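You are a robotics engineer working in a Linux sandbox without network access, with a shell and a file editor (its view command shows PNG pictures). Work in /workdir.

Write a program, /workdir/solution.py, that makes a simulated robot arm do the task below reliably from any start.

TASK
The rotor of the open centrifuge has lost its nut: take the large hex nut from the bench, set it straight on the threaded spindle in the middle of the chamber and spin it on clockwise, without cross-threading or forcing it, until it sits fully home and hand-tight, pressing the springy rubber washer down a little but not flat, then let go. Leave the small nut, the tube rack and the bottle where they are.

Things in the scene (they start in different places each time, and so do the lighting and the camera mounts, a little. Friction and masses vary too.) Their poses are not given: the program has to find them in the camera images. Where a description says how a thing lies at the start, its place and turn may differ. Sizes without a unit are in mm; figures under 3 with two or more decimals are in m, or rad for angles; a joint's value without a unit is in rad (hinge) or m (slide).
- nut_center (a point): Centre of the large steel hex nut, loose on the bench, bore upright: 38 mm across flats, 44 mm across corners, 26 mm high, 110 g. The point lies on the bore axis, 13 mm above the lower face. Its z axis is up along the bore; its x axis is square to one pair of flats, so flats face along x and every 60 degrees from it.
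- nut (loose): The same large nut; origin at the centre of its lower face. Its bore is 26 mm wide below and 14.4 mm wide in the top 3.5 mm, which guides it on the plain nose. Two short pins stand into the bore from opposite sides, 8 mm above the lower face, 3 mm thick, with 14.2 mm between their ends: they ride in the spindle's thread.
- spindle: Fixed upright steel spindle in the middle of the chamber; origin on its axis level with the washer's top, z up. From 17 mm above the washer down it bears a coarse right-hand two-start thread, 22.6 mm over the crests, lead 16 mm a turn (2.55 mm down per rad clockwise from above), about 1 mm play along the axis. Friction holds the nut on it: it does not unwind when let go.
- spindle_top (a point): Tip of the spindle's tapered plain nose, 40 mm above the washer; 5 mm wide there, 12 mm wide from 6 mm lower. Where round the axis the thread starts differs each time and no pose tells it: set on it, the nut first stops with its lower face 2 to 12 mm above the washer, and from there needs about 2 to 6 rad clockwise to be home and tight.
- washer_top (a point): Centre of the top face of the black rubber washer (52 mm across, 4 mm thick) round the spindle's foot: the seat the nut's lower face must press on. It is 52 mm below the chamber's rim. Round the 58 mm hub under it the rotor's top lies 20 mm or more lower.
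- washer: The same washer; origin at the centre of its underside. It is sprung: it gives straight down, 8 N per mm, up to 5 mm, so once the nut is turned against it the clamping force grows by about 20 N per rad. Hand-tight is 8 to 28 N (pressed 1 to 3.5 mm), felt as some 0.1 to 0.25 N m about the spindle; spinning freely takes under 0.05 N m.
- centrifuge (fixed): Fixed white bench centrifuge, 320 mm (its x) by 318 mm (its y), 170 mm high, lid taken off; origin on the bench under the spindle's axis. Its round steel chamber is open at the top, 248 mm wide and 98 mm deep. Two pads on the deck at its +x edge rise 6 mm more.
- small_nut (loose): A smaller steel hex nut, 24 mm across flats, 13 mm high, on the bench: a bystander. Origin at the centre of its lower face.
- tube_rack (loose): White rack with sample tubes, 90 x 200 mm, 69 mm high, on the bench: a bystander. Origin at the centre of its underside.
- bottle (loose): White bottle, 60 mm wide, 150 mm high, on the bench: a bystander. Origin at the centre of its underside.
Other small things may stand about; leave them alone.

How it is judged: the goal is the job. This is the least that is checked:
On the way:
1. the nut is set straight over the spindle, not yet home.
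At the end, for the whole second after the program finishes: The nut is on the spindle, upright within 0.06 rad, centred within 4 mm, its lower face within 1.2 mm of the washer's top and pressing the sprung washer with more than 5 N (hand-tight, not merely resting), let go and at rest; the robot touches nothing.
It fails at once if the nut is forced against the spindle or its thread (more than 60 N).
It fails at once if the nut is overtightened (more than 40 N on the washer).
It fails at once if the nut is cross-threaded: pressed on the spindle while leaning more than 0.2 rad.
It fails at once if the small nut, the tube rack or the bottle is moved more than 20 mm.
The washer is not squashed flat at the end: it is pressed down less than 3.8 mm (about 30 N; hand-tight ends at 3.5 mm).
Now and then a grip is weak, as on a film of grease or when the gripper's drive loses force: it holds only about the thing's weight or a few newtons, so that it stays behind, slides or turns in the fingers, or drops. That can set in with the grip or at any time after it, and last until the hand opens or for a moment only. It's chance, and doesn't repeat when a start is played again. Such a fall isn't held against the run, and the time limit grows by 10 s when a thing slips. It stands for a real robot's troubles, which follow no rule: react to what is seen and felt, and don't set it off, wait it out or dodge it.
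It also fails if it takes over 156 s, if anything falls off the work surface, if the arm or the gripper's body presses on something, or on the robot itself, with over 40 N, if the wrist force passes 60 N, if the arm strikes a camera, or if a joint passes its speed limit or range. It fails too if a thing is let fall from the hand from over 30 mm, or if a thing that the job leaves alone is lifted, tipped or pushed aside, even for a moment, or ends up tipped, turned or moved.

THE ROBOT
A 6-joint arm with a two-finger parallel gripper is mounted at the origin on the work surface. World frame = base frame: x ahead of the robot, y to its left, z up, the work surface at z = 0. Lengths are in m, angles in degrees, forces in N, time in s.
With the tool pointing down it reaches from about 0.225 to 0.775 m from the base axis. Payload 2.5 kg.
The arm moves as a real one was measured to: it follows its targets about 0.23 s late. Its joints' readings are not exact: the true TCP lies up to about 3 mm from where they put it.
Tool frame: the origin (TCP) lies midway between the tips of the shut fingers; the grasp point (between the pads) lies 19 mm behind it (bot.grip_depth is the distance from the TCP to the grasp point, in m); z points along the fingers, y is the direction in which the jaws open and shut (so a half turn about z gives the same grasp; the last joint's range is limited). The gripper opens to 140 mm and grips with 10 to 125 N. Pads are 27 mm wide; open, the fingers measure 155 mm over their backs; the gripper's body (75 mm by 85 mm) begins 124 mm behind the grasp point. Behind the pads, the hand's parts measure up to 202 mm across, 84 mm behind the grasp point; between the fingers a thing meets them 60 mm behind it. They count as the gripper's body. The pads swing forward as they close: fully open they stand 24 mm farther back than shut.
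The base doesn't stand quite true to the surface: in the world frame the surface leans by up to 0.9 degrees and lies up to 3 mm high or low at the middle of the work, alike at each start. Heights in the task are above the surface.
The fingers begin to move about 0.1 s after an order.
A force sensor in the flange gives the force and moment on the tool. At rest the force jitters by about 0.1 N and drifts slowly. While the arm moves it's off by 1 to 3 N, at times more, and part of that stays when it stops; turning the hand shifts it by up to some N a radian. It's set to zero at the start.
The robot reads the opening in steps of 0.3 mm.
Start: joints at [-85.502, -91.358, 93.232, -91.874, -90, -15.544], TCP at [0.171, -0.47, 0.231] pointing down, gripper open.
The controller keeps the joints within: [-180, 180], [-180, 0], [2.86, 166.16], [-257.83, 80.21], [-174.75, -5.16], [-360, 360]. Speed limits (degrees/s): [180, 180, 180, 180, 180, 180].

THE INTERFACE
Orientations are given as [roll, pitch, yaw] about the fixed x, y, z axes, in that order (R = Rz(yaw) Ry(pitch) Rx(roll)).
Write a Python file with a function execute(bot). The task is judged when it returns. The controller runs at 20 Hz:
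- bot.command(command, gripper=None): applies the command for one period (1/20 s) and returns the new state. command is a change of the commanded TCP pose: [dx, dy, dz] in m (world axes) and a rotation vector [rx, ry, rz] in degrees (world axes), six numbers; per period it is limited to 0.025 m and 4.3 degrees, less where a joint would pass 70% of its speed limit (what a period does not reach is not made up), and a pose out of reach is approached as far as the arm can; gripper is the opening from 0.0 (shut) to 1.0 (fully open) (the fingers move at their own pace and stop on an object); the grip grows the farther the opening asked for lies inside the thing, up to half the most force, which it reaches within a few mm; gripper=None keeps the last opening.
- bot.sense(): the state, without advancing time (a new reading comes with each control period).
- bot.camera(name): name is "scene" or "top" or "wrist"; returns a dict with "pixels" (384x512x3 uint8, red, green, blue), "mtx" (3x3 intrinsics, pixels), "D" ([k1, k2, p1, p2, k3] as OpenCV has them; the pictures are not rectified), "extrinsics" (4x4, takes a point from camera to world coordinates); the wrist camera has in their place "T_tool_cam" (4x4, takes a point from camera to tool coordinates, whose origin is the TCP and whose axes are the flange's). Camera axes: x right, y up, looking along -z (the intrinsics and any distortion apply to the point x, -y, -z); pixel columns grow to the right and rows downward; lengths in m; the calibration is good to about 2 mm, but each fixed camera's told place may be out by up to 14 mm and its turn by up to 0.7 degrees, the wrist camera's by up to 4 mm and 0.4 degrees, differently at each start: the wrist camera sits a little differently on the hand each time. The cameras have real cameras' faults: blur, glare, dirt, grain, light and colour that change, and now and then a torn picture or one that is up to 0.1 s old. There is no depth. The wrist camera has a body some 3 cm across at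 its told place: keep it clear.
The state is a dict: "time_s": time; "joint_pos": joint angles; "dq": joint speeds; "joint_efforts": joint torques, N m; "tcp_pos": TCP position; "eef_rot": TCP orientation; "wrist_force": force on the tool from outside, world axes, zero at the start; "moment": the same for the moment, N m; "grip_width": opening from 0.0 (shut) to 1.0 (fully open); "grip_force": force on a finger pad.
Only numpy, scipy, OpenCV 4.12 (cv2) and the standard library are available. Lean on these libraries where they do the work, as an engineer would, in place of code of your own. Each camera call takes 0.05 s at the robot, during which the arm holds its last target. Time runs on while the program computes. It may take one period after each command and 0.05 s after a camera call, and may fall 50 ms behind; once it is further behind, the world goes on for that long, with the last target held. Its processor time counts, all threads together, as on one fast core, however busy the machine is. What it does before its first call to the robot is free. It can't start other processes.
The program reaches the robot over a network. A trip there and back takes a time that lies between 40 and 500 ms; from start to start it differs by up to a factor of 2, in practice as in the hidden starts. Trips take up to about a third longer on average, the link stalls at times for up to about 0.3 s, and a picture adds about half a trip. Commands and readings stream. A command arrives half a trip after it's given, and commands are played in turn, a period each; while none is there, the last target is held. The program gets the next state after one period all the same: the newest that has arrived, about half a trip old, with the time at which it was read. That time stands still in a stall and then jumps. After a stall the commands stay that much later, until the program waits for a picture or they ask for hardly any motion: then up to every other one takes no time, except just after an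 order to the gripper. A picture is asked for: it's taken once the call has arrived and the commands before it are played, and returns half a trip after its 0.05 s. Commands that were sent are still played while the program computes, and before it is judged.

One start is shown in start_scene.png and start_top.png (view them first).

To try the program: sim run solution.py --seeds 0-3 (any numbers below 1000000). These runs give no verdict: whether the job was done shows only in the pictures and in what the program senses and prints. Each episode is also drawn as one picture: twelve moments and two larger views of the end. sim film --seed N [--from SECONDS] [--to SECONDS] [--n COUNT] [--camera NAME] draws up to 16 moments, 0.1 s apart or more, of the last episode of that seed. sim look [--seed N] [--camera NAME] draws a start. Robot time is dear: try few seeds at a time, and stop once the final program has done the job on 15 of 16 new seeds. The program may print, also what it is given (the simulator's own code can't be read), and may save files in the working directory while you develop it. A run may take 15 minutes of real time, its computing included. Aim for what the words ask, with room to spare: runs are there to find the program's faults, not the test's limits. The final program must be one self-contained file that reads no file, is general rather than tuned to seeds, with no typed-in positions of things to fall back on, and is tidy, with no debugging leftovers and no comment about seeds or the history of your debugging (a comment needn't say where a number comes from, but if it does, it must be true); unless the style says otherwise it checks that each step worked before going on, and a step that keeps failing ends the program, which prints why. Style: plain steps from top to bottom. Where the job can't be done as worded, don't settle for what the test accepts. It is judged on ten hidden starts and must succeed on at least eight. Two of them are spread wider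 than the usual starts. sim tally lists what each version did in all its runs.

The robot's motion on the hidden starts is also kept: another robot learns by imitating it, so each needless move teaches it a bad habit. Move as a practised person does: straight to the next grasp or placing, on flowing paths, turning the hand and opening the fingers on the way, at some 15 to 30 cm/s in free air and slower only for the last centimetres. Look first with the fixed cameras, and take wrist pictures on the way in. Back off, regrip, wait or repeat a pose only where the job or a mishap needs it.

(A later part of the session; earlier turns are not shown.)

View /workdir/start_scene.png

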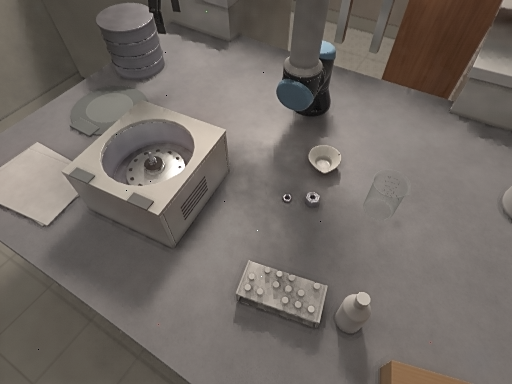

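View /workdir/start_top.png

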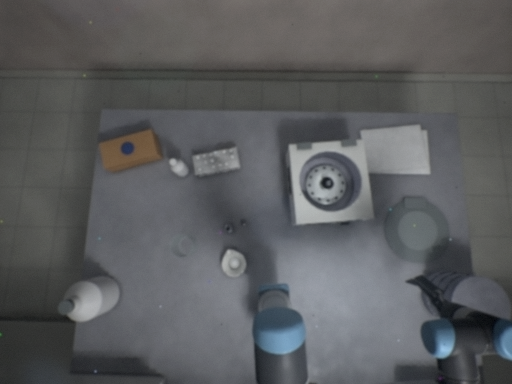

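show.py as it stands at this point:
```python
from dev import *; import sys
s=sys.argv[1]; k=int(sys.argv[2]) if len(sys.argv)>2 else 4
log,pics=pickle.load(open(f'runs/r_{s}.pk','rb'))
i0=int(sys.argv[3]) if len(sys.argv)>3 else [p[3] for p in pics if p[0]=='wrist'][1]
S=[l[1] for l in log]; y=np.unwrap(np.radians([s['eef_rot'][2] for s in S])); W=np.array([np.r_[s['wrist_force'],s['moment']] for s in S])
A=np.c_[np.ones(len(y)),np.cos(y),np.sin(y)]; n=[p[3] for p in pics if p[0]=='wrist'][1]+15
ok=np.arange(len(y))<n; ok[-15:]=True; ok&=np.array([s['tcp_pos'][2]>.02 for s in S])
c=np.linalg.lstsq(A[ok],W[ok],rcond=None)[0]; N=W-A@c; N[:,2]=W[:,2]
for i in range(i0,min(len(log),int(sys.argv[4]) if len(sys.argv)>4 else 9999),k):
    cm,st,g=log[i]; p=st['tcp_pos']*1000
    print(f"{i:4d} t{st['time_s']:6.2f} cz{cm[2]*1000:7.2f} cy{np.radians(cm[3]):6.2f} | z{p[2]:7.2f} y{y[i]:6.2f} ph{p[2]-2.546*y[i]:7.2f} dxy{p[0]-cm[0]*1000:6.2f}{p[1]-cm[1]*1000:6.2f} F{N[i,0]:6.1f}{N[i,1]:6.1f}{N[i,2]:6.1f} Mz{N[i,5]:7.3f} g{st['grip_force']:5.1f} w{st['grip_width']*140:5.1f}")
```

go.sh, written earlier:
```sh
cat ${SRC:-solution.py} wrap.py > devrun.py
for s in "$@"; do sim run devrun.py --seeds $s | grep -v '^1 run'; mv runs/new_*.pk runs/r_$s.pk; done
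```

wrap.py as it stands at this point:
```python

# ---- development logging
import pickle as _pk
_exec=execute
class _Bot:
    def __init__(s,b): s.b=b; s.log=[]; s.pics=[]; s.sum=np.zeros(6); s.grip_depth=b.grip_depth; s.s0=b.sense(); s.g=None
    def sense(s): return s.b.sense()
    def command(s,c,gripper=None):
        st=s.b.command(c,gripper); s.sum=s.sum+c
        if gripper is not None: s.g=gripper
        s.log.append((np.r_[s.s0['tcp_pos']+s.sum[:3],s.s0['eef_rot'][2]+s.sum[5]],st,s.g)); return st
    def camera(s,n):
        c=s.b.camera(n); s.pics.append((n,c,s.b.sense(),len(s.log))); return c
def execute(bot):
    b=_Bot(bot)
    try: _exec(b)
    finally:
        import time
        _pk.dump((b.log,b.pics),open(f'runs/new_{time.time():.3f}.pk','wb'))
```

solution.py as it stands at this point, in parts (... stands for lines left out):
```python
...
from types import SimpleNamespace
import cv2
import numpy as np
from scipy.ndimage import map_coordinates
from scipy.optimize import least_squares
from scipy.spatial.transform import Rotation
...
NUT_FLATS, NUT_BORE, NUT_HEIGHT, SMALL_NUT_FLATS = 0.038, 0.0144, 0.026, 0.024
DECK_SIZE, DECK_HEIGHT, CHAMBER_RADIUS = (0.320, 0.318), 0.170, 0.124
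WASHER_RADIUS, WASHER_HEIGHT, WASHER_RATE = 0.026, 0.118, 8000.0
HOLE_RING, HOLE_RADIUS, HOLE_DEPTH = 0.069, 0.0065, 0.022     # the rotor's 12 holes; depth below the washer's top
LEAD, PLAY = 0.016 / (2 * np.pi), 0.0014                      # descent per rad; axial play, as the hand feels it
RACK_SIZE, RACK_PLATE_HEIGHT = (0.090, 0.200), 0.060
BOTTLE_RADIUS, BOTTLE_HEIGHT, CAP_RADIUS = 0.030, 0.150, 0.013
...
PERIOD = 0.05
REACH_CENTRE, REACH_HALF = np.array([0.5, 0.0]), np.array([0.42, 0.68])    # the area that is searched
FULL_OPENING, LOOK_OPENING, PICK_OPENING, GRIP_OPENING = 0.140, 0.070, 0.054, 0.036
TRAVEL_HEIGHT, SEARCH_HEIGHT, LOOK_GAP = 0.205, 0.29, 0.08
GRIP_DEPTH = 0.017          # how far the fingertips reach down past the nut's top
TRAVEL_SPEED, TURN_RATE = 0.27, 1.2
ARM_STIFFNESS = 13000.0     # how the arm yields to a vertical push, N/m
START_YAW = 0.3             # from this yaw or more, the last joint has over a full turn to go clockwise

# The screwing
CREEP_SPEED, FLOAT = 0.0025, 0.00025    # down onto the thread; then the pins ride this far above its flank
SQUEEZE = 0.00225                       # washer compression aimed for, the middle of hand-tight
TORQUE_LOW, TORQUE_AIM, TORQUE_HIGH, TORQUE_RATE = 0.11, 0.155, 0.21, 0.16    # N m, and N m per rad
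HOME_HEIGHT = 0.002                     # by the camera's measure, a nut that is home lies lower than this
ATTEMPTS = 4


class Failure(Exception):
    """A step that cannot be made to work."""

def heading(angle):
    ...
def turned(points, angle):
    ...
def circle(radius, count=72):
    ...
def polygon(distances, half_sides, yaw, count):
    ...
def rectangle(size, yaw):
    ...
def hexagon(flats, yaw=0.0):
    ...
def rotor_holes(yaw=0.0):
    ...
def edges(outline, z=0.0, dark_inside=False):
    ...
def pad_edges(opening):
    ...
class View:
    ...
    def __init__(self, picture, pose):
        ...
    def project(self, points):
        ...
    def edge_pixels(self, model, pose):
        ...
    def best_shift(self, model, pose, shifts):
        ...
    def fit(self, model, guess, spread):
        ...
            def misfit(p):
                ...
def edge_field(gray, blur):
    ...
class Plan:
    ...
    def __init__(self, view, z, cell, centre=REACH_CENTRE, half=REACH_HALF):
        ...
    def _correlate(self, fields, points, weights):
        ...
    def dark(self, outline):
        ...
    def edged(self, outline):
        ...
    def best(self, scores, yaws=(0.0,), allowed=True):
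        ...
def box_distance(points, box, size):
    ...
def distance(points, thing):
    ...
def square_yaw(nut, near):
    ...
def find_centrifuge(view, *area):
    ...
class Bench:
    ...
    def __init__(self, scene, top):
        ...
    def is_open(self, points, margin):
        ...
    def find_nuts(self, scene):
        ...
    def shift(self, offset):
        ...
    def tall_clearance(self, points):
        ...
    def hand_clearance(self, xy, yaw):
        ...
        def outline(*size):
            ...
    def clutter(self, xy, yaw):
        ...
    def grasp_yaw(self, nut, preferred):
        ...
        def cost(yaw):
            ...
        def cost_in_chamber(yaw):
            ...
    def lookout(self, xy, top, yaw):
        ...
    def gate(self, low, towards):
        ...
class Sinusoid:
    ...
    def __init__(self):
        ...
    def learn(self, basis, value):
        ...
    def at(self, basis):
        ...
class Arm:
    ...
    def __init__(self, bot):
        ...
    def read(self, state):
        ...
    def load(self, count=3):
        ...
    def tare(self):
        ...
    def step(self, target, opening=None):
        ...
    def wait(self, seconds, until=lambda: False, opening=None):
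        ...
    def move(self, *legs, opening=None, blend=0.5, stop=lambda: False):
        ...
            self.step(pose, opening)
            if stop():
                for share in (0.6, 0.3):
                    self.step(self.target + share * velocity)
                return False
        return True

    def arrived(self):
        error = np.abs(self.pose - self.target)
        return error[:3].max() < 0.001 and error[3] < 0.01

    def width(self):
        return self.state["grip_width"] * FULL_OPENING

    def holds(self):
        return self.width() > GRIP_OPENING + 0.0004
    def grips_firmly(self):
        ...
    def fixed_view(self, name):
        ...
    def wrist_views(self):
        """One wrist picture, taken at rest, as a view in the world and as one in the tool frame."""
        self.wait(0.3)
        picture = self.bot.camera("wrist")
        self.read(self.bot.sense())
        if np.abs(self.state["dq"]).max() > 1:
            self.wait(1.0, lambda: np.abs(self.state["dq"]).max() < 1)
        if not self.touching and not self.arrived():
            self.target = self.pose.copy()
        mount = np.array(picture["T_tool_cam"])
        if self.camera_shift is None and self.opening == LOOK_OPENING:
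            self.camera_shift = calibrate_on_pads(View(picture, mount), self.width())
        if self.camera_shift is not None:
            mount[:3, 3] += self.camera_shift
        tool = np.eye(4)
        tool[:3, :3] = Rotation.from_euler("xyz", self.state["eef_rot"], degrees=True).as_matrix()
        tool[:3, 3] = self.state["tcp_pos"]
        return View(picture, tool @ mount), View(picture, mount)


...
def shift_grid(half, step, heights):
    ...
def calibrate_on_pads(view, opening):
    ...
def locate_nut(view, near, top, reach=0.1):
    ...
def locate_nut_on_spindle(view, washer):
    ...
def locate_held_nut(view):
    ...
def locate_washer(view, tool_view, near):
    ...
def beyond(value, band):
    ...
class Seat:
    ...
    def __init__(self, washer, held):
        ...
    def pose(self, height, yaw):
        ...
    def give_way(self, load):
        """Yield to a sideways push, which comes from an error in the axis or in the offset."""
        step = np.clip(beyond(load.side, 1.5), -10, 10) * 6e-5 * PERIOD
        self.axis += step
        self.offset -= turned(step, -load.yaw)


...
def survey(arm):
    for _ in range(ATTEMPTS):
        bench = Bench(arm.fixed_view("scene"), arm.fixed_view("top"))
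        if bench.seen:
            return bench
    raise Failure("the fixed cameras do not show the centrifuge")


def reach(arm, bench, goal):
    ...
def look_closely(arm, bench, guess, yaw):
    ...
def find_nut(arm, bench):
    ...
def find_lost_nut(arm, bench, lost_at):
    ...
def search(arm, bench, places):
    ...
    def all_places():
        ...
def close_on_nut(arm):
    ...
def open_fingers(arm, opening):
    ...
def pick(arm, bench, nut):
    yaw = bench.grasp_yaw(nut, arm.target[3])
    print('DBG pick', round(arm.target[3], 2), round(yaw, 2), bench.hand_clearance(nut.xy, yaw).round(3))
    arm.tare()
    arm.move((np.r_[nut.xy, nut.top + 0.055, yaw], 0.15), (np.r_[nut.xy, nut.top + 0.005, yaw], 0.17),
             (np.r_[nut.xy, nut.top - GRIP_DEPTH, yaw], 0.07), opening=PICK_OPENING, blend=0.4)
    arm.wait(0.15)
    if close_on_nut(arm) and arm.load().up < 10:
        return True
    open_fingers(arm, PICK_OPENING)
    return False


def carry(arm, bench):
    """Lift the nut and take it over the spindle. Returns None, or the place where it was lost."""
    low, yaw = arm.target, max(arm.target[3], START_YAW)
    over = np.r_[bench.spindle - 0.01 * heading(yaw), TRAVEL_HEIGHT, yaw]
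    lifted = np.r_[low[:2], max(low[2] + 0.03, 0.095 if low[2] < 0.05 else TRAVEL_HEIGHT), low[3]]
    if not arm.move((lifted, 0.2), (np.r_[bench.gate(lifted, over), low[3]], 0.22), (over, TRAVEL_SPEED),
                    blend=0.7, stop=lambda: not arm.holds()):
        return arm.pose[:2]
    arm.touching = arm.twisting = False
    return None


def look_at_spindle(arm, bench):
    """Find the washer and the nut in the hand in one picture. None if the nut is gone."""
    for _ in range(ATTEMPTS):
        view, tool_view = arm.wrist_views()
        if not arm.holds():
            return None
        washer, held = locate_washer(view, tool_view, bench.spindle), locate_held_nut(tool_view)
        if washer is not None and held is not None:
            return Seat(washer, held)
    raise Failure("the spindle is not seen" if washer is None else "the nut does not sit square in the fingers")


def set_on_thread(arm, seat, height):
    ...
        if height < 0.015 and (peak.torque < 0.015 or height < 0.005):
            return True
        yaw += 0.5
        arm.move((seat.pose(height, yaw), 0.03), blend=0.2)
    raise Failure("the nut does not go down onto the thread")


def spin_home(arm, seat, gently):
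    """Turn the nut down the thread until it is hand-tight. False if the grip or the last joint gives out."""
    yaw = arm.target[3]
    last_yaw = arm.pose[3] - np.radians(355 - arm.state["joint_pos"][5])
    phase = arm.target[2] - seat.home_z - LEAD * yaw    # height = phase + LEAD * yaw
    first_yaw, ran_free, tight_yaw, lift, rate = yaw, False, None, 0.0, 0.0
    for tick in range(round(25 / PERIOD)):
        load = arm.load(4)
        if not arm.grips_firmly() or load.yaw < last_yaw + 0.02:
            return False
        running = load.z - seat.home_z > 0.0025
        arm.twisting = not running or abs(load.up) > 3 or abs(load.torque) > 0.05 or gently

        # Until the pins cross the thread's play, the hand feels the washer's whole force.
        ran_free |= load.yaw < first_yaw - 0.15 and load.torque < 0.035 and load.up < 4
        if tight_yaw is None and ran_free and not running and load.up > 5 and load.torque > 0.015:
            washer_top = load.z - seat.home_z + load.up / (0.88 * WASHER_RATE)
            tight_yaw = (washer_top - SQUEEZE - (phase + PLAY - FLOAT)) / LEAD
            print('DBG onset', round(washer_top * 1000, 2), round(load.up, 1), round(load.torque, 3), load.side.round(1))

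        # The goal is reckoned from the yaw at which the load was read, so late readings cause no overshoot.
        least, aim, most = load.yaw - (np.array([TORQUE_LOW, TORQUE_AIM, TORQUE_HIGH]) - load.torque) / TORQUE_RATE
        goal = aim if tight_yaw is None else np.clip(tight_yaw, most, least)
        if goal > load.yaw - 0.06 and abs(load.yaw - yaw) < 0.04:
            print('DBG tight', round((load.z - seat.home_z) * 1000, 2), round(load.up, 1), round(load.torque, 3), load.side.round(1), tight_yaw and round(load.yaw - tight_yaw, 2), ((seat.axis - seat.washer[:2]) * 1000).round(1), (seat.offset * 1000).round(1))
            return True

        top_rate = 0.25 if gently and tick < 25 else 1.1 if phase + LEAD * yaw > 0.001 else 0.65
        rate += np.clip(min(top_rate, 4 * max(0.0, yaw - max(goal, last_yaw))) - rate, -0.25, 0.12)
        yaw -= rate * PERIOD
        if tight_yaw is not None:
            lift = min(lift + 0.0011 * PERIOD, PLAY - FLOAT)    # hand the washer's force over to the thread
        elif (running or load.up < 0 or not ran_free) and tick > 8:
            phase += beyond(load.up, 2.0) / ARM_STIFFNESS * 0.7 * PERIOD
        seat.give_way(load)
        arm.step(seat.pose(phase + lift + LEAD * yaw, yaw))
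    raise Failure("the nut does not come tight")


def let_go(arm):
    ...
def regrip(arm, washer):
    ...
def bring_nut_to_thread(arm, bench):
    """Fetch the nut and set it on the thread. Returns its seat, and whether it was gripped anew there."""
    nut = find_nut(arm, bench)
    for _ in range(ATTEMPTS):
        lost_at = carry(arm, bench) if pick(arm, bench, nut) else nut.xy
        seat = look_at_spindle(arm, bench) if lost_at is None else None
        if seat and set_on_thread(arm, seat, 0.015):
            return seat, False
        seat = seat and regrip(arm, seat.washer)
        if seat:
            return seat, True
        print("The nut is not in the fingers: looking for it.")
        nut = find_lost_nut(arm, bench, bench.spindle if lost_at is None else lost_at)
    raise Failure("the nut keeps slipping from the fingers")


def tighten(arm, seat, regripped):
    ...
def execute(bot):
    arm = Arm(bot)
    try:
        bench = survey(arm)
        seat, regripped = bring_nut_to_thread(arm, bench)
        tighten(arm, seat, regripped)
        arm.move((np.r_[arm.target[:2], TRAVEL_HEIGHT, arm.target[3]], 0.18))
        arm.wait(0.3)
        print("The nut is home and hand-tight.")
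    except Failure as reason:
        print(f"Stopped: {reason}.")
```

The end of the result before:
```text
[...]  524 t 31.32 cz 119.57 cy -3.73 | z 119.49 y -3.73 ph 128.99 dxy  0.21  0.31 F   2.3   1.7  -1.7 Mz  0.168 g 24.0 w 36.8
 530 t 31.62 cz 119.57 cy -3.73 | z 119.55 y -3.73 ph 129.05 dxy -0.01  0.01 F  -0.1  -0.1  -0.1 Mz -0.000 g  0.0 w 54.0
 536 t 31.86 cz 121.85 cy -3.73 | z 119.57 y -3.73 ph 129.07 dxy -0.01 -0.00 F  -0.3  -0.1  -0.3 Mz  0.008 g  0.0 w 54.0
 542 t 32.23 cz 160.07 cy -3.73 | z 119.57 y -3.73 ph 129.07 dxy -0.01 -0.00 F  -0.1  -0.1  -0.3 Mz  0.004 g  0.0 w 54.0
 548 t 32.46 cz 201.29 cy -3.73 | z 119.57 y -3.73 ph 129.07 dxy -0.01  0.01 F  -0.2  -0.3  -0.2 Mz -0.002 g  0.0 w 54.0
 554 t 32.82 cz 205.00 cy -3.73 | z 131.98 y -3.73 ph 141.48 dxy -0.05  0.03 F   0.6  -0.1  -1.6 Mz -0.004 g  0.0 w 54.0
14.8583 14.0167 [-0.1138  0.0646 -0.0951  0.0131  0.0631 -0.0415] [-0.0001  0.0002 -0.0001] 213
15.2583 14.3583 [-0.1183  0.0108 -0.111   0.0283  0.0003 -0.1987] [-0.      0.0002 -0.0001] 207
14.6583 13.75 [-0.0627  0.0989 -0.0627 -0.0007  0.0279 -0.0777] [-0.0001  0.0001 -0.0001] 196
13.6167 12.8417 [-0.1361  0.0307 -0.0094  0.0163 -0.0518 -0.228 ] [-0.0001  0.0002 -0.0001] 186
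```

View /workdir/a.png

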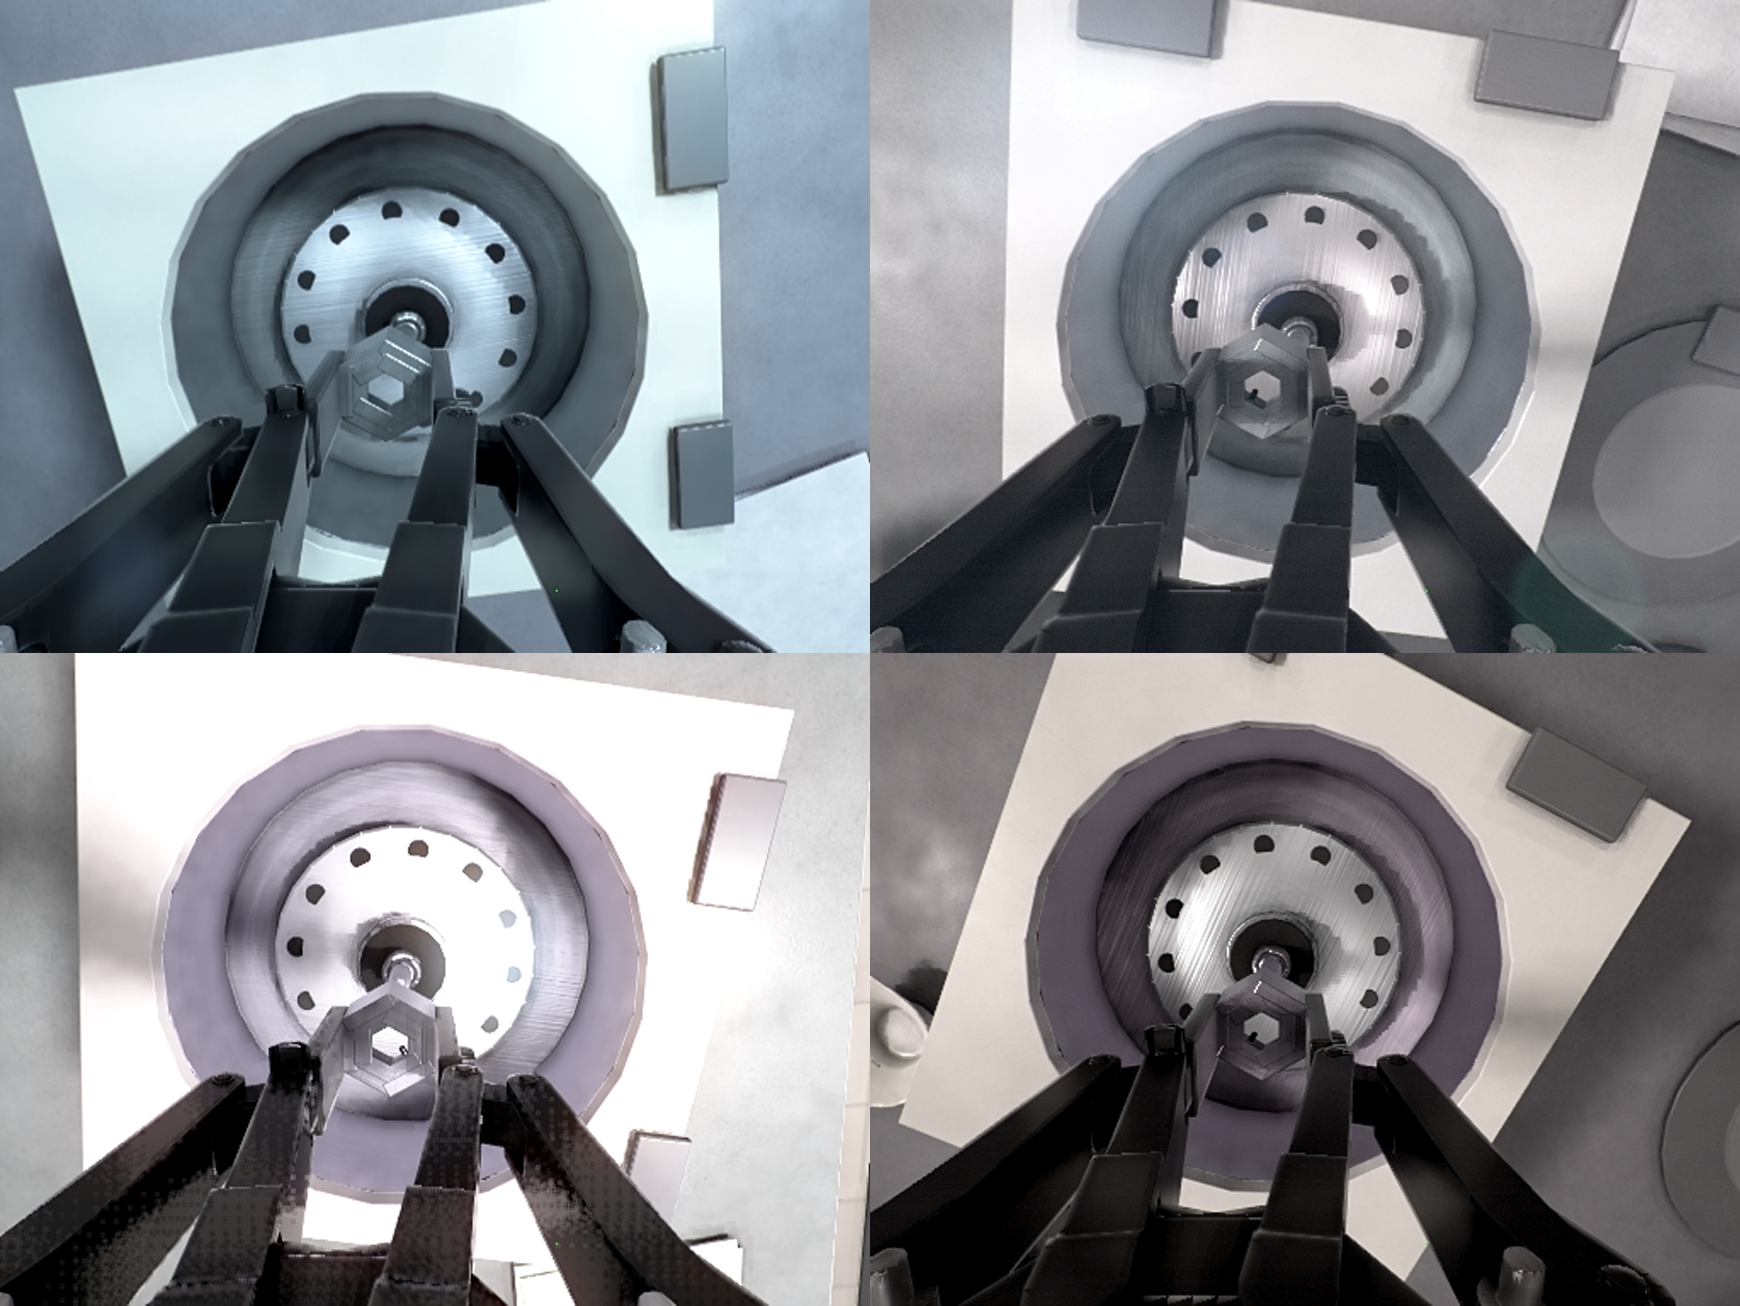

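```bash
cd /workdir; python3 - <<'E'
s=open('solution.py').read()
def rep(a,b):
    global s
    assert a in s,a
    s=s.replace(a,b)
rep('''    def arrived(self):
        error = np.abs(self.pose - self.target)
        return error[:3].max() < 0.001 and error[3] < 0.01
''','''    def arrived(self, within=0.001):
        error = self.pose - self.target
        return np.linalg.norm(error[:3]) < within and abs(error[3]) < 10 * within
''')
rep('''        self.wait(0.3)
        picture = self.bot.camera("wrist")
        self.read(self.bot.sense())
        if np.abs(self.state["dq"]).max() > 1:
            self.wait(1.0, lambda: np.abs(self.state["dq"]).max() < 1)
''','''        self.wait(1.5, lambda: self.arrived(0.003))    # the rest is made up while the call is on its way
        picture = self.bot.camera("wrist")
        self.read(self.bot.sense())
        if not self.arrived():
            self.wait(0.6, self.arrived)
''')
rep("* 6e-5 * PERIOD","* 9e-5 * PERIOD")
a=s.index("    for _ in range(ATTEMPTS):\n        load = arm.load(2)"); b=s.index("def spin_home")
s=s[:a]+'''    for _ in range(2 * ATTEMPTS):
        load = arm.load(2)
        # A rub on the nose pushes sideways as much as up; the thread pushes mostly up.
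        while load.up - 0.8 * np.linalg.norm(load.side) < 1.9 and load.up < 10 and load.torque < 0.07:
            if height < -0.004 or not arm.holds():
                return False
            height -= CREEP_SPEED * PERIOD * (1.0 if np.linalg.norm(load.side) < 4 else 0.5)
            seat.give_way(load)
            arm.step(seat.pose(height, yaw))
            load = arm.load(2)
        height = load.z + 7e-5 * load.up - seat.home_z + FLOAT
        peak = arm.load(4)
        for _ in range(30):
            arm.step(seat.pose(height, yaw))
            load = arm.load(4)
            peak = max(peak, load, key=lambda reading: reading.up)
            if load.up < 0.6 * peak.up:
                break
        print('DBG contact', round(height * 1000, 2), 'peak', round(peak.up, 1), peak.side.round(1), round(peak.torque, 3))
        if height > THREAD_HEIGHT or np.linalg.norm(peak.side) > 0.7 * peak.up + 1:
            # Caught off centre, above the thread: move with the push and go on down.
            seat.axis += 0.0008 * peak.side / max(np.linalg.norm(peak.side), 1)
        elif peak.torque > 0.015 and height > 0.005:
            # On the flank the push turns the nut clockwise. This is the thread's blunt start: turn back off it.
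            yaw += 0.5
        else:
            return True
        arm.move((seat.pose(height, yaw), 0.03), blend=0.2)
        arm.wait(0.6, lambda: arm.load().up < 1)
    raise Failure("the nut does not go down onto the thread")


'''+s[b:]
rep("HOME_HEIGHT = 0.002                     # by the camera's measure, a nut that is home lies lower than this","THREAD_HEIGHT, HOME_HEIGHT = 0.016, 0.004    # by the camera's measure, thread and washer are met below these")
rep("set_on_thread(arm, seat, 0.015)","set_on_thread(arm, seat, THREAD_HEIGHT)")
rep("running = load.z - seat.home_z > 0.0025","running = load.z - seat.home_z > HOME_HEIGHT")
rep("load.up > 5 and load.torque > 0.015:","load.up > 4.5 and load.torque > 0.015:")
rep("washer_top = load.z - seat.home_z + load.up / (0.88 * WASHER_RATE)","pressed = max(load.up / (0.88 * WASHER_RATE), (load.torque - 0.02) / TORQUE_RATE * LEAD)\n            washer_top = load.z - seat.home_z + pressed")
open('solution.py','w').write(s)
E
bash go.sh 7 9 23 8 10 11 | grep -v drawn
```

```text
seed 7: ran (31.31 s, 1.58 s of it while the program computed)
  peaks (forces smoothed over 0.04 s; joint_speed as a share of its limit): {'wrist_N': 10.27, 'joint_speed': 0.34}
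  printed:
    DBG pads [-0.74 -0.14 -0.58] 0.91
    DBG nut [473.2 393.1  21.2 732.1] 1.78 0.99
    DBG pick 1.22 1.26 0.059
    DBG washer [ 544.7 -142.4  115.6  349.4] [ 3. -4.] 0.77 0.96 104
    DBG held [  0.   0. -15.   0.] [  0.9  -0.1 -19.5   4.2] 0.57
    DBG contact 7.16 peak 11.1 [-0.7  1.1] -0.021
    DBG onset 1.42 4.8 0.039 [-0.4  1.4]
    DBG tight -0.69 2.6 0.115 [ 0.6 -0.4] 0.04 [-0.  0.] [0.9 0.1]
    DBG let go 0.11 0.005
    The nut is home and hand-tight.
seed 9: ran (48.88 s, 2.07 s of it while the program computed)
  peaks (forces smoothed over 0.04 s; joint_speed as a share of its limit): {'wrist_N': 21.3, 'joint_speed': 0.34}
  printed:
    DBG pads [ 0.26  2.79 -0.37] 1.0
    DBG nut [528.  316.3  21.3 696. ] 1.91 0.99
    DBG pick 0.17 0.17 0.087
    The nut is not in the fingers: looking for it.
    DBG nut [528.3 316.7  22.1 706.5] 1.93 0.97
    DBG pick 0.17 0.18 0.087
    The nut is not in the fingers: looking for it.
    DBG nut [528.3 317.   21.9 704.5] 1.94 0.99
    DBG pick 0.18 0.18 0.087
    DBG washer [ 460.1 -239.   115.   154.5] [ -6. -15.] 0.67 0.95 95
    DBG held [  0.   0. -18.   0.] [ -0.3  -0.3 -17.   -1.8] 0.67
    DBG contact 4.72 peak 20.7 [-6.5  4. ] -0.058
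    DBG onset -1.89 4.6 0.06 [-1.5  2.1]
    DBG tight -3.92 4.6 0.155 [0.3 1.5] 0.04 [-0.4  0.2] [-0.1  0.4]
    DBG let go 0.126 0.03
    The nut is home and hand-tight.
seed 23: ran (32.13 s, 1.63 s of it while the program computed)
  peaks (forces smoothed over 0.04 s; joint_speed as a share of its limit): {'wrist_N': 12.84, 'joint_speed': 0.33}
  printed:
    DBG pads [-1.31  1.4  -2.9 ] 0.99
    DBG nut [560.4 239.7  23.6 934.9] 1.84 0.99
    DBG pick 1.4 1.46 0.029
    DBG washer [609.6 -87.  115.1 274.8] [2. 3.] 0.69 0.9 109
    DBG held [  0.    0.  -16.5   0. ] [  0.8   0.2 -18.3   0.5] 0.79
    DBG contact 9.15 peak 12.4 [-2.1  0.4] -0.034
    DBG onset 2.78 4.7 0.052 [-1.3  1.7]
    DBG tight 0.64 4.0 0.157 [-1.5  0.8] 0.03 [-0.1  0.1] [ 0.9 -0.1]
    DBG let go 0.149 0.008
    The nut is home and hand-tight.
seed 8: ran (39.77 s, 1.87 s of it while the program computed)
  peaks (forces smoothed over 0.04 s; joint_speed as a share of its limit): {'wrist_N': 16.28, 'joint_speed': 0.5}
  printed:
    DBG pads [-1.06 -0.35 -0.86] 0.89
    DBG nut [446.9 141.8  21.6 307.7] 1.91 0.99
    DBG pick -1.22 -1.26 0.047
    The nut is not in the fingers: looking for it.
    DBG nut [445.8 141.3  21.5 309.5] 1.92 0.99
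    DBG pick -1.19 -1.26 0.047
    DBG washer [ 508.7 -105.9  114.8  157.5] [-7.  4.] 0.68 0.97 100
    DBG held [  0.   0. -17.   0.] [  0.1   0.2 -17.   -2.2] 0.74
    DBG contact 4.36 peak 16.1 [-4.1  0.4] -0.049
    DBG onset -0.02 4.7 0.034 [-1.1  0.4]
    DBG tight -2.18 5.6 0.151 [0.2 2.6] 0.04 [-0.   0.1] [ 0.1 -0.2]
    DBG let go 0.146 0.005
    The nut is home and hand-tight.
seed 10: ran (32.26 s, 1.71 s of it while the program computed)
  peaks (forces smoothed over 0.04 s; joint_speed as a share of its limit): {'wrist_N': 19.46, 'joint_speed': 0.34}
  printed:
    DBG pads [-2.24 -1.58  1.96] 0.77
    DBG nut [396.4 205.   18.4 676.7] 1.84 0.94
    DBG pick 0.17 0.15 0.125
    DBG washer [ 652.5 -192.7  117.   303. ] [ 2. -7.] 0.72 0.96 103
    DBG held [  0.   0. -17.   0.] [  1.8  -0.  -21.8  -1. ] 0.7
    DBG contact 10.57 peak 10.4 [-3.  1.] -0.022
    DBG onset 2.43 4.8 0.052 [-0.7  1.9]
    DBG tight 0.32 1.7 0.17 [ 2.5 -1.3] 0.03 [ 0.1 -0. ] [1.8 0. ]
    DBG let go 0.157 0.014
    The nut is home and hand-tight.
seed 11: ran (34.68 s, 1.8 s of it while the program computed)
  peaks (forces smoothed over 0.04 s; joint_speed as a share of its limit): {'wrist_N': 16.39, 'joint_speed': 0.34}
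  printed:
    DBG pads [-3.24  2.43  2.61] 0.99
    DBG nut [457.4 219.6  21.3  42.4] 1.92 0.98
    DBG pick 0.52 0.57 0.044
    DBG washer [ 417.9 -193.1  114.4  226.9] [8. 3.] 0.73 0.97 116
    DBG held [  0.    0.  -17.5   0. ] [ -0.1  -0.3 -16.5  -0.3] 0.65
    DBG contact 5.57 peak 13.5 [-3.9  0.1] -0.041
    DBG onset -1.29 4.9 0.037 [-0.6  1.3]
    DBG tight -3.44 3.5 0.141 [ 1.4 -0.7] 0.03 [-0.5 -0. ] [0.4 0.1]
    DBG let go 0.136 0.005
    The nut is home and hand-tight.
```

```bash
cd /workdir; python3 show.py 9 3 112 300 | cut -c1-130;echo; python3 show.py 8 3 100 190 | cut -c1-130
```

```text
 112 t  9.68 cz  35.17 cy  0.17 | z 105.99 y  0.17 ph 105.54 dxy-13.87  6.93 F  -0.6  -0.1  -0.3 Mz -0.000 g  0.0 w 70.1
 115 t  9.79 cz  19.13 cy  0.17 | z 105.72 y  0.17 ph 105.28 dxy-13.67  6.83 F  -0.5  -0.2   0.1 Mz  0.006 g  0.0 w 54.3
 118 t  9.94 cz   9.17 cy  0.17 | z 101.78 y  0.17 ph 101.34 dxy-11.71  6.01 F  -0.4   0.1   0.3 Mz -0.007 g  0.0 w 54.0
 121 t 10.15 cz   4.70 cy  0.17 | z  82.49 y  0.17 ph  82.05 dxy -4.75  2.67 F  -0.7   0.0  -0.1 Mz -0.003 g  0.0 w 54.0
 124 t 10.26 cz   4.35 cy  0.17 | z  67.46 y  0.17 ph  67.02 dxy -1.99  1.33 F   0.5   0.3   0.0 Mz -0.005 g  0.0 w 54.0
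 127 t 10.43 cz   4.35 cy  0.17 | z  41.95 y  0.17 ph  41.52 dxy -0.29  0.38 F  -0.2  -0.3  -0.2 Mz  0.000 g  0.0 w 54.0
 130 t 10.60 cz   4.35 cy  0.17 | z  23.43 y  0.17 ph  22.99 dxy  0.01  0.12 F  -0.0   0.2  -0.4 Mz  0.012 g  0.0 w 54.0
 133 t 10.75 cz   4.35 cy  0.17 | z  12.43 y  0.17 ph  11.99 dxy -0.02  0.02 F  -0.1  -0.1  -0.2 Mz -0.003 g  0.0 w 54.0
 136 t 10.82 cz   4.35 cy  0.17 | z   9.40 y  0.17 ph   8.96 dxy -0.01  0.01 F   0.2   0.2  -0.4 Mz -0.012 g  0.0 w 54.0
 139 t 10.97 cz   4.35 cy  0.17 | z   5.85 y  0.17 ph   5.41 dxy -0.04 -0.02 F  -0.0   0.1  -0.0 Mz -0.004 g  0.0 w 54.0
 142 t 11.17 cz   4.35 cy  0.17 | z   4.85 y  0.17 ph   4.41 dxy  0.16  0.03 F  -1.3  -0.6   3.2 Mz  0.006 g 23.6 w 36.8
 145 t 11.34 cz   5.42 cy  0.17 | z   4.82 y  0.17 ph   4.38 dxy  0.22  0.06 F  -0.5  -0.1   2.8 Mz -0.008 g 24.0 w 36.8
 148 t 11.47 cz  13.05 cy  0.17 | z   4.51 y  0.17 ph   4.08 dxy  0.11  0.03 F  -0.2  -0.2   0.3 Mz  0.009 g  5.0 w 37.7
 151 t 11.63 cz  31.90 cy  0.17 | z   4.40 y  0.17 ph   3.96 dxy  0.04  0.01 F  -0.1  -0.1   0.1 Mz -0.006 g  3.6 w 37.9
 154 t 11.78 cz  59.14 cy  0.17 | z   4.40 y  0.17 ph   3.96 dxy  0.15  0.84 F  -0.2  -0.2   0.3 Mz -0.010 g  3.6 w 37.9
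 157 t 11.94 cz  87.17 cy  0.17 | z   4.55 y  0.17 ph   4.11 dxy  0.84  6.80 F   0.1  -0.2  -0.7 Mz  0.010 g  3.6 w 37.9
 160 t 12.07 cz 112.40 cy  0.17 | z   6.46 y  0.17 ph   6.02 dxy  2.75 21.73 F  -0.2   0.1  -1.1 Mz -0.002 g  3.4 w 37.9
 163 t 12.22 cz 135.38 cy  0.17 | z  14.53 y  0.17 ph  14.09 dxy  5.61 43.73 F   0.3  -0.3  -1.6 Mz  0.002 g  2.8 w 37.9
 166 t 12.37 cz 157.69 cy  0.17 | z  30.65 y  0.17 ph  30.21 dxy  8.97 67.75 F   0.2   0.6  -0.6 Mz -0.001 g  0.0 w 36.0
 169 t 12.54 cz 164.34 cy  0.17 | z  58.31 y  0.17 ph  57.87 dxy 10.19 73.45 F   0.6  -0.2   0.3 Mz -0.010 g  0.0 w 36.0
 172 t 12.68 cz 162.77 cy  0.17 | z  75.95 y  0.17 ph  75.51 dxy  9.54 68.21 F   0.2   0.9  -0.8 Mz -0.001 g  0.0 w 36.0
 175 t 12.82 cz 155.77 cy  0.17 | z  98.47 y  0.17 ph  98.03 dxy  8.29 49.40 F   0.5   0.5  -1.0 Mz -0.008 g  0.0 w 36.0
 178 t 12.97 cz 141.76 cy  0.17 | z 120.50 y  0.17 ph 120.06 dxy  6.36 15.89 F  -0.0   0.3   0.1 Mz  0.000 g  0.0 w 36.0
 181 t 13.07 cz 124.90 cy  0.17 | z 131.63 y  0.17 ph 131.19 dxy  4.79-15.25 F  -0.5   1.4  -0.5 Mz -0.011 g  0.0 w 36.0
 184 t 13.21 cz 112.41 cy  0.17 | z 149.10 y  0.17 ph 148.66 dxy  2.55-48.33 F  -0.7  -1.8   0.4 Mz -0.019 g  0.0 w 36.0
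 187 t 13.44 cz 106.95 cy  0.17 | z 161.39 y  0.17 ph 160.95 dxy  0.42-67.81 F  -0.2  -0.1  -0.2 Mz  0.003 g  0.0 w 70.1
 190 t 13.52 cz 106.01 cy  0.17 | z 161.33 y  0.17 ph 160.89 dxy  0.17-68.65 F   0.3  -0.5  -0.0 Mz -0.008 g  0.0 w 70.1
 193 t 13.67 cz 106.00 cy  0.17 | z 156.22 y  0.17 ph 155.78 dxy  0.09-62.23 F   0.1  -0.7   0.3 Mz  0.006 g  0.0 w 70.1
 196 t 13.82 cz 106.00 cy  0.17 | z 144.78 y  0.17 ph 144.35 dxy  0.24-47.99 F  -0.3   0.1  -0.2 Mz  0.016 g  0.0 w 70.1
 199 t 14.05 cz 106.00 cy  0.17 | z 122.60 y  0.17 ph 122.16 dxy  0.24-20.61 F   0.3   0.4  -0.3 Mz -0.006 g  0.0 w 70.1
 202 t 14.14 cz 106.00 cy  0.17 | z 115.95 y  0.17 ph 115.51 dxy  0.13-12.42 F   0.0   0.6   0.0 Mz -0.006 g  0.0 w 70.1
 205 t 14.29 cz 106.00 cy  0.17 | z 109.47 y  0.17 ph 109.03 dxy -0.01 -4.39 F   0.1  -0.0  -0.8 Mz  0.003 g  0.0 w 70.1
 208 t 15.51 cz 105.82 cy  0.17 | z 106.00 y  0.17 ph 105.56 dxy -0.06 -0.02 F   0.1  -0.2   0.0 Mz  0.005 g  0.0 w 70.1
 211 t 15.62 cz  99.45 cy  0.17 | z 106.00 y  0.17 ph 105.56 dxy -2.26 -0.69 F   0.1  -0.3  -0.1 Mz -0.008 g  0.0 w 70.1
 214 t 15.77 cz  80.72 cy  0.18 | z 106.00 y  0.17 ph 105.56 dxy -7.53 -2.29 F   0.0  -0.4   0.1 Mz  0.004 g  0.0 w 70.1
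 217 t 15.92 cz  56.61 cy  0.18 | z 106.00 y  0.17 ph 105.56 dxy -9.87 -2.99 F   0.2  -0.2   0.1 Mz -0.003 g  0.0 w 70.1
 220 t 16.01 cz  33.35 cy  0.18 | z 106.00 y  0.17 ph 105.56 dxy -9.96 -3.02 F  -0.1  -0.4   0.1 Mz  0.003 g  0.0 w 70.1
 223 t 16.16 cz  18.39 cy  0.18 | z 105.99 y  0.17 ph 105.55 dxy -9.96 -3.02 F  -0.1  -0.3   0.2 Mz -0.002 g  0.0 w 70.1
 226 t 16.39 cz   8.99 cy  0.18 | z 102.38 y  0.17 ph 101.94 dxy -8.52 -2.58 F   0.4   0.2   0.7 Mz -0.003 g  0.0 w 54.0
 229 t 16.52 cz   5.28 cy  0.18 | z  92.46 y  0.18 ph  92.01 dxy -5.55 -1.68 F  -0.0  -0.0   0.6 Mz  0.014 g  0.0 w 54.0
 232 t 16.72 cz   5.08 cy  0.18 | z  68.04 y  0.18 ph  67.58 dxy -1.35 -0.40 F   0.5   0.7  -0.0 Mz -0.004 g  0.0 w 54.0
 235 t 16.80 cz   5.08 cy  0.18 | z  55.50 y  0.18 ph  55.04 dxy -0.53 -0.16 F  -0.0  -0.1   0.2 Mz -0.015 g  0.0 w 54.0
 238 t 16.93 cz   5.08 cy  0.18 | z  37.12 y  0.18 ph  36.65 dxy -0.05 -0.02 F   0.4  -0.4  -1.3 Mz -0.005 g  0.0 w 54.0
 241 t 17.11 cz   5.08 cy  0.18 | z  19.72 y  0.18 ph  19.25 dxy  0.03  0.01 F   0.5   0.0  -0.1 Mz  0.007 g  0.0 w 54.0
 244 t 17.29 cz   5.08 cy  0.18 | z   9.46 y  0.18 ph   8.99 dxy -0.03 -0.01 F   0.2  -0.5  -0.5 Mz  0.015 g  0.0 w 54.0
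 247 t 17.43 cz   5.08 cy  0.18 | z   6.56 y  0.18 ph   6.09 dxy -0.05 -0.02 F   0.1  -0.3   0.2 Mz -0.003 g  0.0 w 54.0
 250 t 17.52 cz   5.08 cy  0.18 | z   5.71 y  0.18 ph   5.25 dxy -0.03 -0.01 F   0.1  -0.2   0.1 Mz  0.002 g  0.0 w 44.0
 253 t 17.77 cz   5.41 cy  0.18 | z   5.66 y  0.18 ph   5.20 dxy  0.28  0.08 F   0.1  -0.1   3.3 Mz -0.027 g 23.7 w 36.8
 256 t 17.92 cz  10.10 cy  0.18 | z   5.26 y  0.18 ph   4.80 dxy  0.13  0.04 F  -0.1   0.2   1.1 Mz -0.010 g  8.3 w 37.7
 259 t 18.07 cz  25.10 cy  0.18 | z   5.18 y  0.18 ph   4.72 dxy  0.09  0.04 F   0.1   0.0   1.2 Mz -0.006 g  7.8 w 37.7
 262 t 18.23 cz  50.33 cy  0.18 | z   5.18 y  0.18 ph   4.71 dxy  0.13  0.31 F  -0.0   0.3   1.3 Mz -0.012 g  7.8 w 37.7
 265 t 18.38 cz  78.78 cy  0.18 | z   5.18 y  0.18 ph   4.72 dxy  0.63  4.10 F   0.3   0.3   0.7 Mz -0.008 g  7.8 w 37.7
 268 t 18.49 cz 104.92 cy  0.18 | z   5.32 y  0.18 ph   4.86 dxy  2.08 16.13 F  -0.1   0.3  -0.8 Mz -0.004 g  7.7 w 37.7
 271 t 18.64 cz 128.42 cy  0.18 | z   6.99 y  0.18 ph   6.52 dxy  4.69 36.47 F  -0.4   0.1  -1.6 Mz -0.004 g  7.4 w 37.7
 274 t 18.80 cz 150.80 cy  0.18 | z  15.24 y  0.18 ph  14.78 dxy  7.81 60.32 F  -0.0  -0.2  -1.5 Mz -0.009 g  6.1 w 37.7
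 277 t 18.94 cz 172.74 cy  0.18 | z  31.37 y  0.18 ph  30.90 dxy 11.23 84.66 F   0.4   1.3  -0.8 Mz -0.006 g  0.0 w 36.0
 280 t 19.08 cz 179.14 cy  0.18 | z  54.09 y  0.18 ph  53.62 dxy 12.34 90.84 F  -0.3   0.4  -0.1 Mz -0.007 g  0.0 w 36.0
 283 t 19.23 cz 177.57 cy  0.18 | z  80.47 y  0.18 ph  80.01 dxy 11.71 83.07 F  -0.8  -0.3  -0.3 Mz -0.002 g  0.0 w 36.0
 286 t 19.38 cz 170.52 cy  0.18 | z 105.86 y  0.18 ph 105.40 dxy  9.82 61.19 F  -0.2  -0.2   0.3 Mz -0.002 g  0.0 w 36.0
 289 t 19.57 cz 156.38 cy  0.18 | z 135.98 y  0.18 ph 135.51 dxy  6.06 18.10 F  -0.2  -0.4  -0.5 Mz  0.008 g  0.0 w 36.0
 292 t 19.71 cz 138.21 cy  0.18 | z 155.77 y  0.18 ph 155.31 dxy  2.84-24.51 F  -0.1  -0.6  -0.4 Mz -0.011 g  0.0 w 36.0
 295 t 19.86 cz 121.41 cy  0.18 | z 171.20 y  0.18 ph 170.74 dxy -0.09-61.73 F  -0.1   0.7   0.6 Mz -0.007 g  0.0 w 47.9
 298 t 19.96 cz 110.52 cy  0.18 | z 175.39 y  0.18 ph 174.93 dxy -1.40-79.72 F  -0.7  -0.2   0.1 Mz -0.001 g  0.0 w 69.5

 100 t  9.18 cz  51.17 cy -1.26 | z 106.00 y -1.22 ph 109.11 dxy 15.18  6.62 F   0.0  -0.2   0.3 Mz -0.006 g  0.0 w 70.1
 103 t  9.32 cz  29.31 cy -1.26 | z 105.95 y -1.22 ph 109.06 dxy 15.19  6.62 F   0.1   0.1   0.4 Mz  0.002 g  0.0 w 56.2
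 106 t  9.51 cz  15.80 cy -1.26 | z 103.80 y -1.22 ph 106.92 dxy 14.15  6.14 F  -0.2   0.9   0.6 Mz -0.001 g  0.0 w 54.0
 109 t  9.55 cz   7.31 cy -1.26 | z 102.16 y -1.23 ph 105.28 dxy 13.37  5.76 F  -0.2   0.9   0.4 Mz  0.007 g  0.0 w 54.0
 112 t  9.68 cz   4.71 cy -1.26 | z  92.99 y -1.24 ph  96.14 dxy  9.33  3.94 F  -0.2  -0.7   1.0 Mz -0.009 g  0.0 w 54.0
 115 t  9.96 cz   4.65 cy -1.26 | z  55.41 y -1.26 ph  58.61 dxy  1.92  0.62 F   0.6   0.3   0.2 Mz  0.006 g  0.0 w 54.0
 118 t 10.08 cz   4.65 cy -1.26 | z  38.11 y -1.26 ph  41.33 dxy  0.90  0.22 F  -0.2   0.1   0.1 Mz -0.003 g  0.0 w 54.0
 121 t 10.26 cz   4.65 cy -1.26 | z  20.21 y -1.26 ph  23.42 dxy  0.29  0.05 F   0.9   0.1   0.1 Mz -0.011 g  0.0 w 54.0
 124 t 10.38 cz   4.65 cy -1.26 | z  11.95 y -1.26 ph  15.17 dxy  0.08  0.01 F   0.2   0.4  -0.3 Mz  0.001 g  0.0 w 54.0
 127 t 10.53 cz   4.65 cy -1.26 | z   7.00 y -1.26 ph  10.22 dxy -0.01 -0.00 F   0.2   0.1  -0.2 Mz  0.002 g  0.0 w 54.0
 130 t 10.70 cz   4.65 cy -1.26 | z   5.23 y -1.26 ph   8.44 dxy -0.02 -0.00 F   0.2   0.3   0.2 Mz -0.010 g  0.0 w 49.9
 133 t 10.86 cz   4.70 cy -1.26 | z   5.17 y -1.26 ph   8.38 dxy  0.35  0.01 F  -1.6  -0.1   8.2 Mz -0.011 g 23.7 w 36.8
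 136 t 11.01 cz   7.20 cy -1.26 | z   5.16 y -1.26 ph   8.37 dxy  0.41  0.01 F  -1.7   0.1   9.2 Mz  0.002 g 23.8 w 36.8
 139 t 11.02 cz  18.35 cy -1.26 | z   5.16 y -1.26 ph   8.37 dxy  0.42  0.01 F  -1.6   0.3   9.4 Mz  0.005 g 23.8 w 36.8
 142 t 11.28 cz  40.73 cy -1.26 | z   5.16 y -1.26 ph   8.37 dxy  0.44  0.02 F  -1.8   0.1   9.7 Mz -0.006 g 23.8 w 36.8
 145 t 11.43 cz  69.90 cy -1.26 | z   5.16 y -1.26 ph   8.37 dxy  0.44  0.01 F  -2.0   0.1   9.6 Mz -0.002 g 23.8 w 36.8
 148 t 11.58 cz 101.00 cy -1.26 | z   5.16 y -1.26 ph   8.38 dxy  0.44  0.01 F   1.5   0.5   2.9 Mz  0.003 g 23.3 w 36.8
 151 t 11.65 cz 133.22 cy -1.26 | z   5.10 y -1.26 ph   8.31 dxy  0.31  0.02 F   0.9   0.3   1.1 Mz -0.008 g 23.4 w 36.8
 154 t 11.87 cz 164.96 cy -1.26 | z   9.71 y -1.26 ph  12.93 dxy -0.42  1.02 F   0.1  -0.0  -1.5 Mz  0.007 g  9.2 w 37.4
 157 t 12.05 cz 189.68 cy -1.21 | z  26.44 y -1.26 ph  29.66 dxy -1.93  8.37 F   0.8  -0.2  -1.5 Mz  0.002 g  0.0 w 36.3
 160 t 12.20 cz 195.92 cy -1.19 | z  49.72 y -1.26 ph  52.94 dxy -2.24 11.58 F  -0.3   0.2  -0.2 Mz -0.009 g  0.0 w 36.0
 163 t 12.35 cz 193.50 cy -1.19 | z  78.05 y -1.26 ph  81.26 dxy -1.72 11.03 F   0.2   1.1   0.2 Mz -0.012 g  0.0 w 36.0
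 166 t 12.50 cz 182.65 cy -1.19 | z 108.85 y -1.26 ph 112.07 dxy -0.78  8.51 F   0.6  -0.2  -0.2 Mz -0.012 g  0.0 w 36.0
 169 t 12.62 cz 160.95 cy -1.19 | z 135.30 y -1.26 ph 138.51 dxy  0.85  3.20 F   0.0   0.6  -0.1 Mz  0.008 g  0.0 w 36.0
 172 t 12.78 cz 134.90 cy -1.19 | z 164.83 y -1.24 ph 168.00 dxy  3.22 -5.65 F  -0.0   0.8   0.6 Mz  0.008 g  0.0 w 36.0
 175 t 12.94 cz 115.71 cy -1.19 | z 186.19 y -1.21 ph 189.27 dxy  5.43-15.53 F   0.5   0.2   0.1 Mz -0.010 g  0.0 w 46.0
 178 t 13.09 cz 107.41 cy -1.19 | z 192.13 y -1.20 ph 195.18 dxy  6.03-19.38 F  -0.1   0.1   0.0 Mz  0.002 g  0.0 w 70.1
 181 t 13.25 cz 106.01 cy -1.19 | z 188.26 y -1.19 ph 191.30 dxy  5.77-18.99 F  -0.0  -0.0   0.3 Mz -0.003 g  0.0 w 70.1
 184 t 13.40 cz 106.00 cy -1.19 | z 174.45 y -1.19 ph 177.49 dxy  5.02-15.84 F  -0.5   0.1   0.4 Mz  0.006 g  0.0 w 70.1
 187 t 13.51 cz 106.00 cy -1.19 | z 159.26 y -1.19 ph 162.29 dxy  4.13-12.35 F   0.7  -0.8   0.4 Mz -0.008 g  0.0 w 70.1
```

```bash
cd /workdir; python3 - <<'E'
s=open('solution.py').read()
def rep(a,b):
    global s
    assert a in s,a
    s=s.replace(a,b)
rep('''    arm.wait(0.15)
    if close_on_nut(arm) and arm.load().up < 10:''','''    arm.wait(0.3)
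    if close_on_nut(arm) and arm.load().up < 20:''')
a=s.index("    if not arm.move((lifted, 0.2)"); b=s.index("def look_at_spindle")
s=s[:a]+'''
    def slipping():
        return not arm.holds() or (arm.target[2] < low[2] + 0.013 and not arm.grips_firmly())

    for _ in range(ATTEMPTS):
        if arm.move((lifted, 0.2), (np.r_[bench.gate(lifted, over), low[3]], 0.22), (over, TRAVEL_SPEED),
                    blend=0.7, stop=slipping):
            arm.touching = arm.twisting = False
            return None
        if not arm.holds():
            return arm.pose[:2]
        print("The grip is weak: setting the nut back and gripping again.")
        arm.move((low, 0.1), blend=0.2)
        open_fingers(arm, PICK_OPENING)
        close_on_nut(arm)
    raise Failure("the grip stays weak")


'''+s[b:]
open('solution.py','w').write(s)
w=open('wrap.py').read()
w=w.replace("        st=s.b.command(c,gripper);","        gripper=s.fault(gripper)\n        st=s.b.command(c,gripper);")
w=w.replace("    def camera(s,n):",'''    F=eval(open('fault.txt').read()); n=None; want=None
    def fault(s,g):
        if g is not None: s.want=g
        if not s.F or not s.log: return g
        cond,w,dur=s.F; x,y,z,yaw=s.log[-1][0]; st=s.log[-1][1]; wr=sum(p[0]=='wrist' for p in s.pics)
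        if s.n is None and s.want and s.want<.27 and st['grip_force']>15 and eval(cond): s.n=0; print('FAULT',st['time_s'],x,y,z); return w/140
        if s.n is not None:
            s.n+=1
            if g is not None: s.n=10000
            if s.n==dur: return s.want
        return g
    def camera(s,n):''')
open('wrap.py','w').write(w)
E
echo "('z>.17',38.4,8)" > fault.txt; bash go.sh 13; echo "('z>.2 and y<.12',38.4,8)" > fault.txt; bash go.sh 14; echo "('z>.2 and y<0.0',38.4,8)" > fault.txt; bash go.sh 16
```

```text
seed 13: ran (31.22 s, 4.78 s of it while the program computed)
  peaks (forces smoothed over 0.04 s; joint_speed as a share of its limit): {'wrist_N': 4.52, 'joint_speed': 0.32}
  printed:
    DBG pads [ 0.05  3.22 -0.76] 0.99
    DBG nut [546.5 286.9  22.  313.8] 1.91 0.97
    DBG pick -0.17 -0.21 0.058
    FAULT 11.7417 0.5343131407607402 0.20233541002796673 0.1726941208893415
    The nut is not in the fingers: looking for it.
    DBG nut [ 483.5  195.3   34.8 1134.2] 0.97 0.44
    DBG nut [ 483.1  195.5   33.7 1142.8] 0.97 0.47
    DBG nut [473.9 334.   37.5 871.7] 1.32 0.54
    DBG nut [515.3 -81.3 198.5 136.7] 1.06 0.33
    DBG nut [457.6 -53.7 130.  566.8] 0.89 0.43
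    DBG nut [463.6 344.5   6.2 871.9] 1.57 0.69
    DBG nut [298.8  82.2 194.8  99.3] 0.72 0.08
    DBG nut [596.8 -24.4 121.3 199.9] 0.61 0.35
    DBG nut [471.8 338.1  43.4 924.9] 1.38 0.6
    DBG nut [508.1 -63.8 186.6 885.2] 0.9 0.28
    DBG nut [ 550.2 -127.2   74.9  574.1] 0.84 0.48
    Stopped: the large nut is nowhere to be seen standing upright.
seed 13 drawn, picture: /workdir/pics/film_50_13.png
seed 14: ran (31.88 s, 4.24 s of it while the program computed)
  peaks (forces smoothed over 0.04 s; joint_speed as a share of its limit): {'wrist_N': 3.22, 'joint_speed': 0.32}
  printed:
    DBG pads [-1.74  1.56 -0.11] 0.97
    DBG nut [405.1 405.1  21.5 991.8] 1.87 0.95
    DBG pick 0.52 0.47 0.164
    FAULT 12.8083 0.4250650777041658 0.11495358073676343 0.20499999999999996
    The nut is not in the fingers: looking for it.
    DBG nut [480.1 197.4  27.6 654.9] 1.34 0.52
    DBG nut [417.4  85.1 193.6 235. ] 1.29 0.31
    DBG nut [431.8 -89.9 118.8 553.8] 0.82 0.33
    DBG nut [473.9 203.6   6.9 747.8] 1.51 0.7
    DBG nut [471.6  -5.3 220.6 591.7] 0.95 0.35
    DBG nut [ 499.5 -118.7   45.3  897.4] 0.73 0.53
    DBG nut [   8.4 -682.9   52.8  165.9] 0.97 0.41
    DBG nut [ 568.8 -263.1  200.6  327.5] 0.93 0.39
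    DBG nut [545.7 -32.4 123.3  16.9] 0.59 0.19
    Stopped: the large nut is nowhere to be seen standing upright.
seed 14 drawn, picture: /workdir/pics/film_51_14.png
seed 16: ran (29.08 s, 4.5 s of it while the program computed)
  peaks (forces smoothed over 0.04 s; joint_speed as a share of its limit): {'wrist_N': 5.45, 'joint_speed': 0.23}
  printed:
    DBG pads [-2.27  0.33 -1.26] 1.0
    DBG nut [568.3 266.5  22.9 258.6] 1.79 0.96
    DBG pick 0.87 0.78 0.093
    FAULT 11.8833 0.5715704904637702 -0.008091508620034993 0.205
    The nut is not in the fingers: looking for it.
    DBG nut [641.4 -95.7  22.3 943.9] 1.12 0.52
    DBG nut [597.6 -99.6 206.9 619.1] 0.99 0.35
    DBG nut [568.6 -23.9 119.4 643.7] 0.73 0.51
    DBG nut [403.3 202.8   6.3 101.8] 1.37 0.72
    DBG nut [562.9 -29.6 198.6 603. ] 0.87 0.35
    DBG nut [ 631.5  -76.1  116.7 -147.8] 0.87 0.31
    DBG nut [ 304.8 -836.    25.3  747.3] 0.91 0.35
    DBG nut [ 660.7 -270.7  196.9  258.2] 0.78 0.06
    DBG nut [586.3 -98.9 121.8 544.5] 0.74 0.17
    Stopped: the large nut is nowhere to be seen standing upright.
seed 16 drawn, picture: /workdir/pics/film_52_16.png
```

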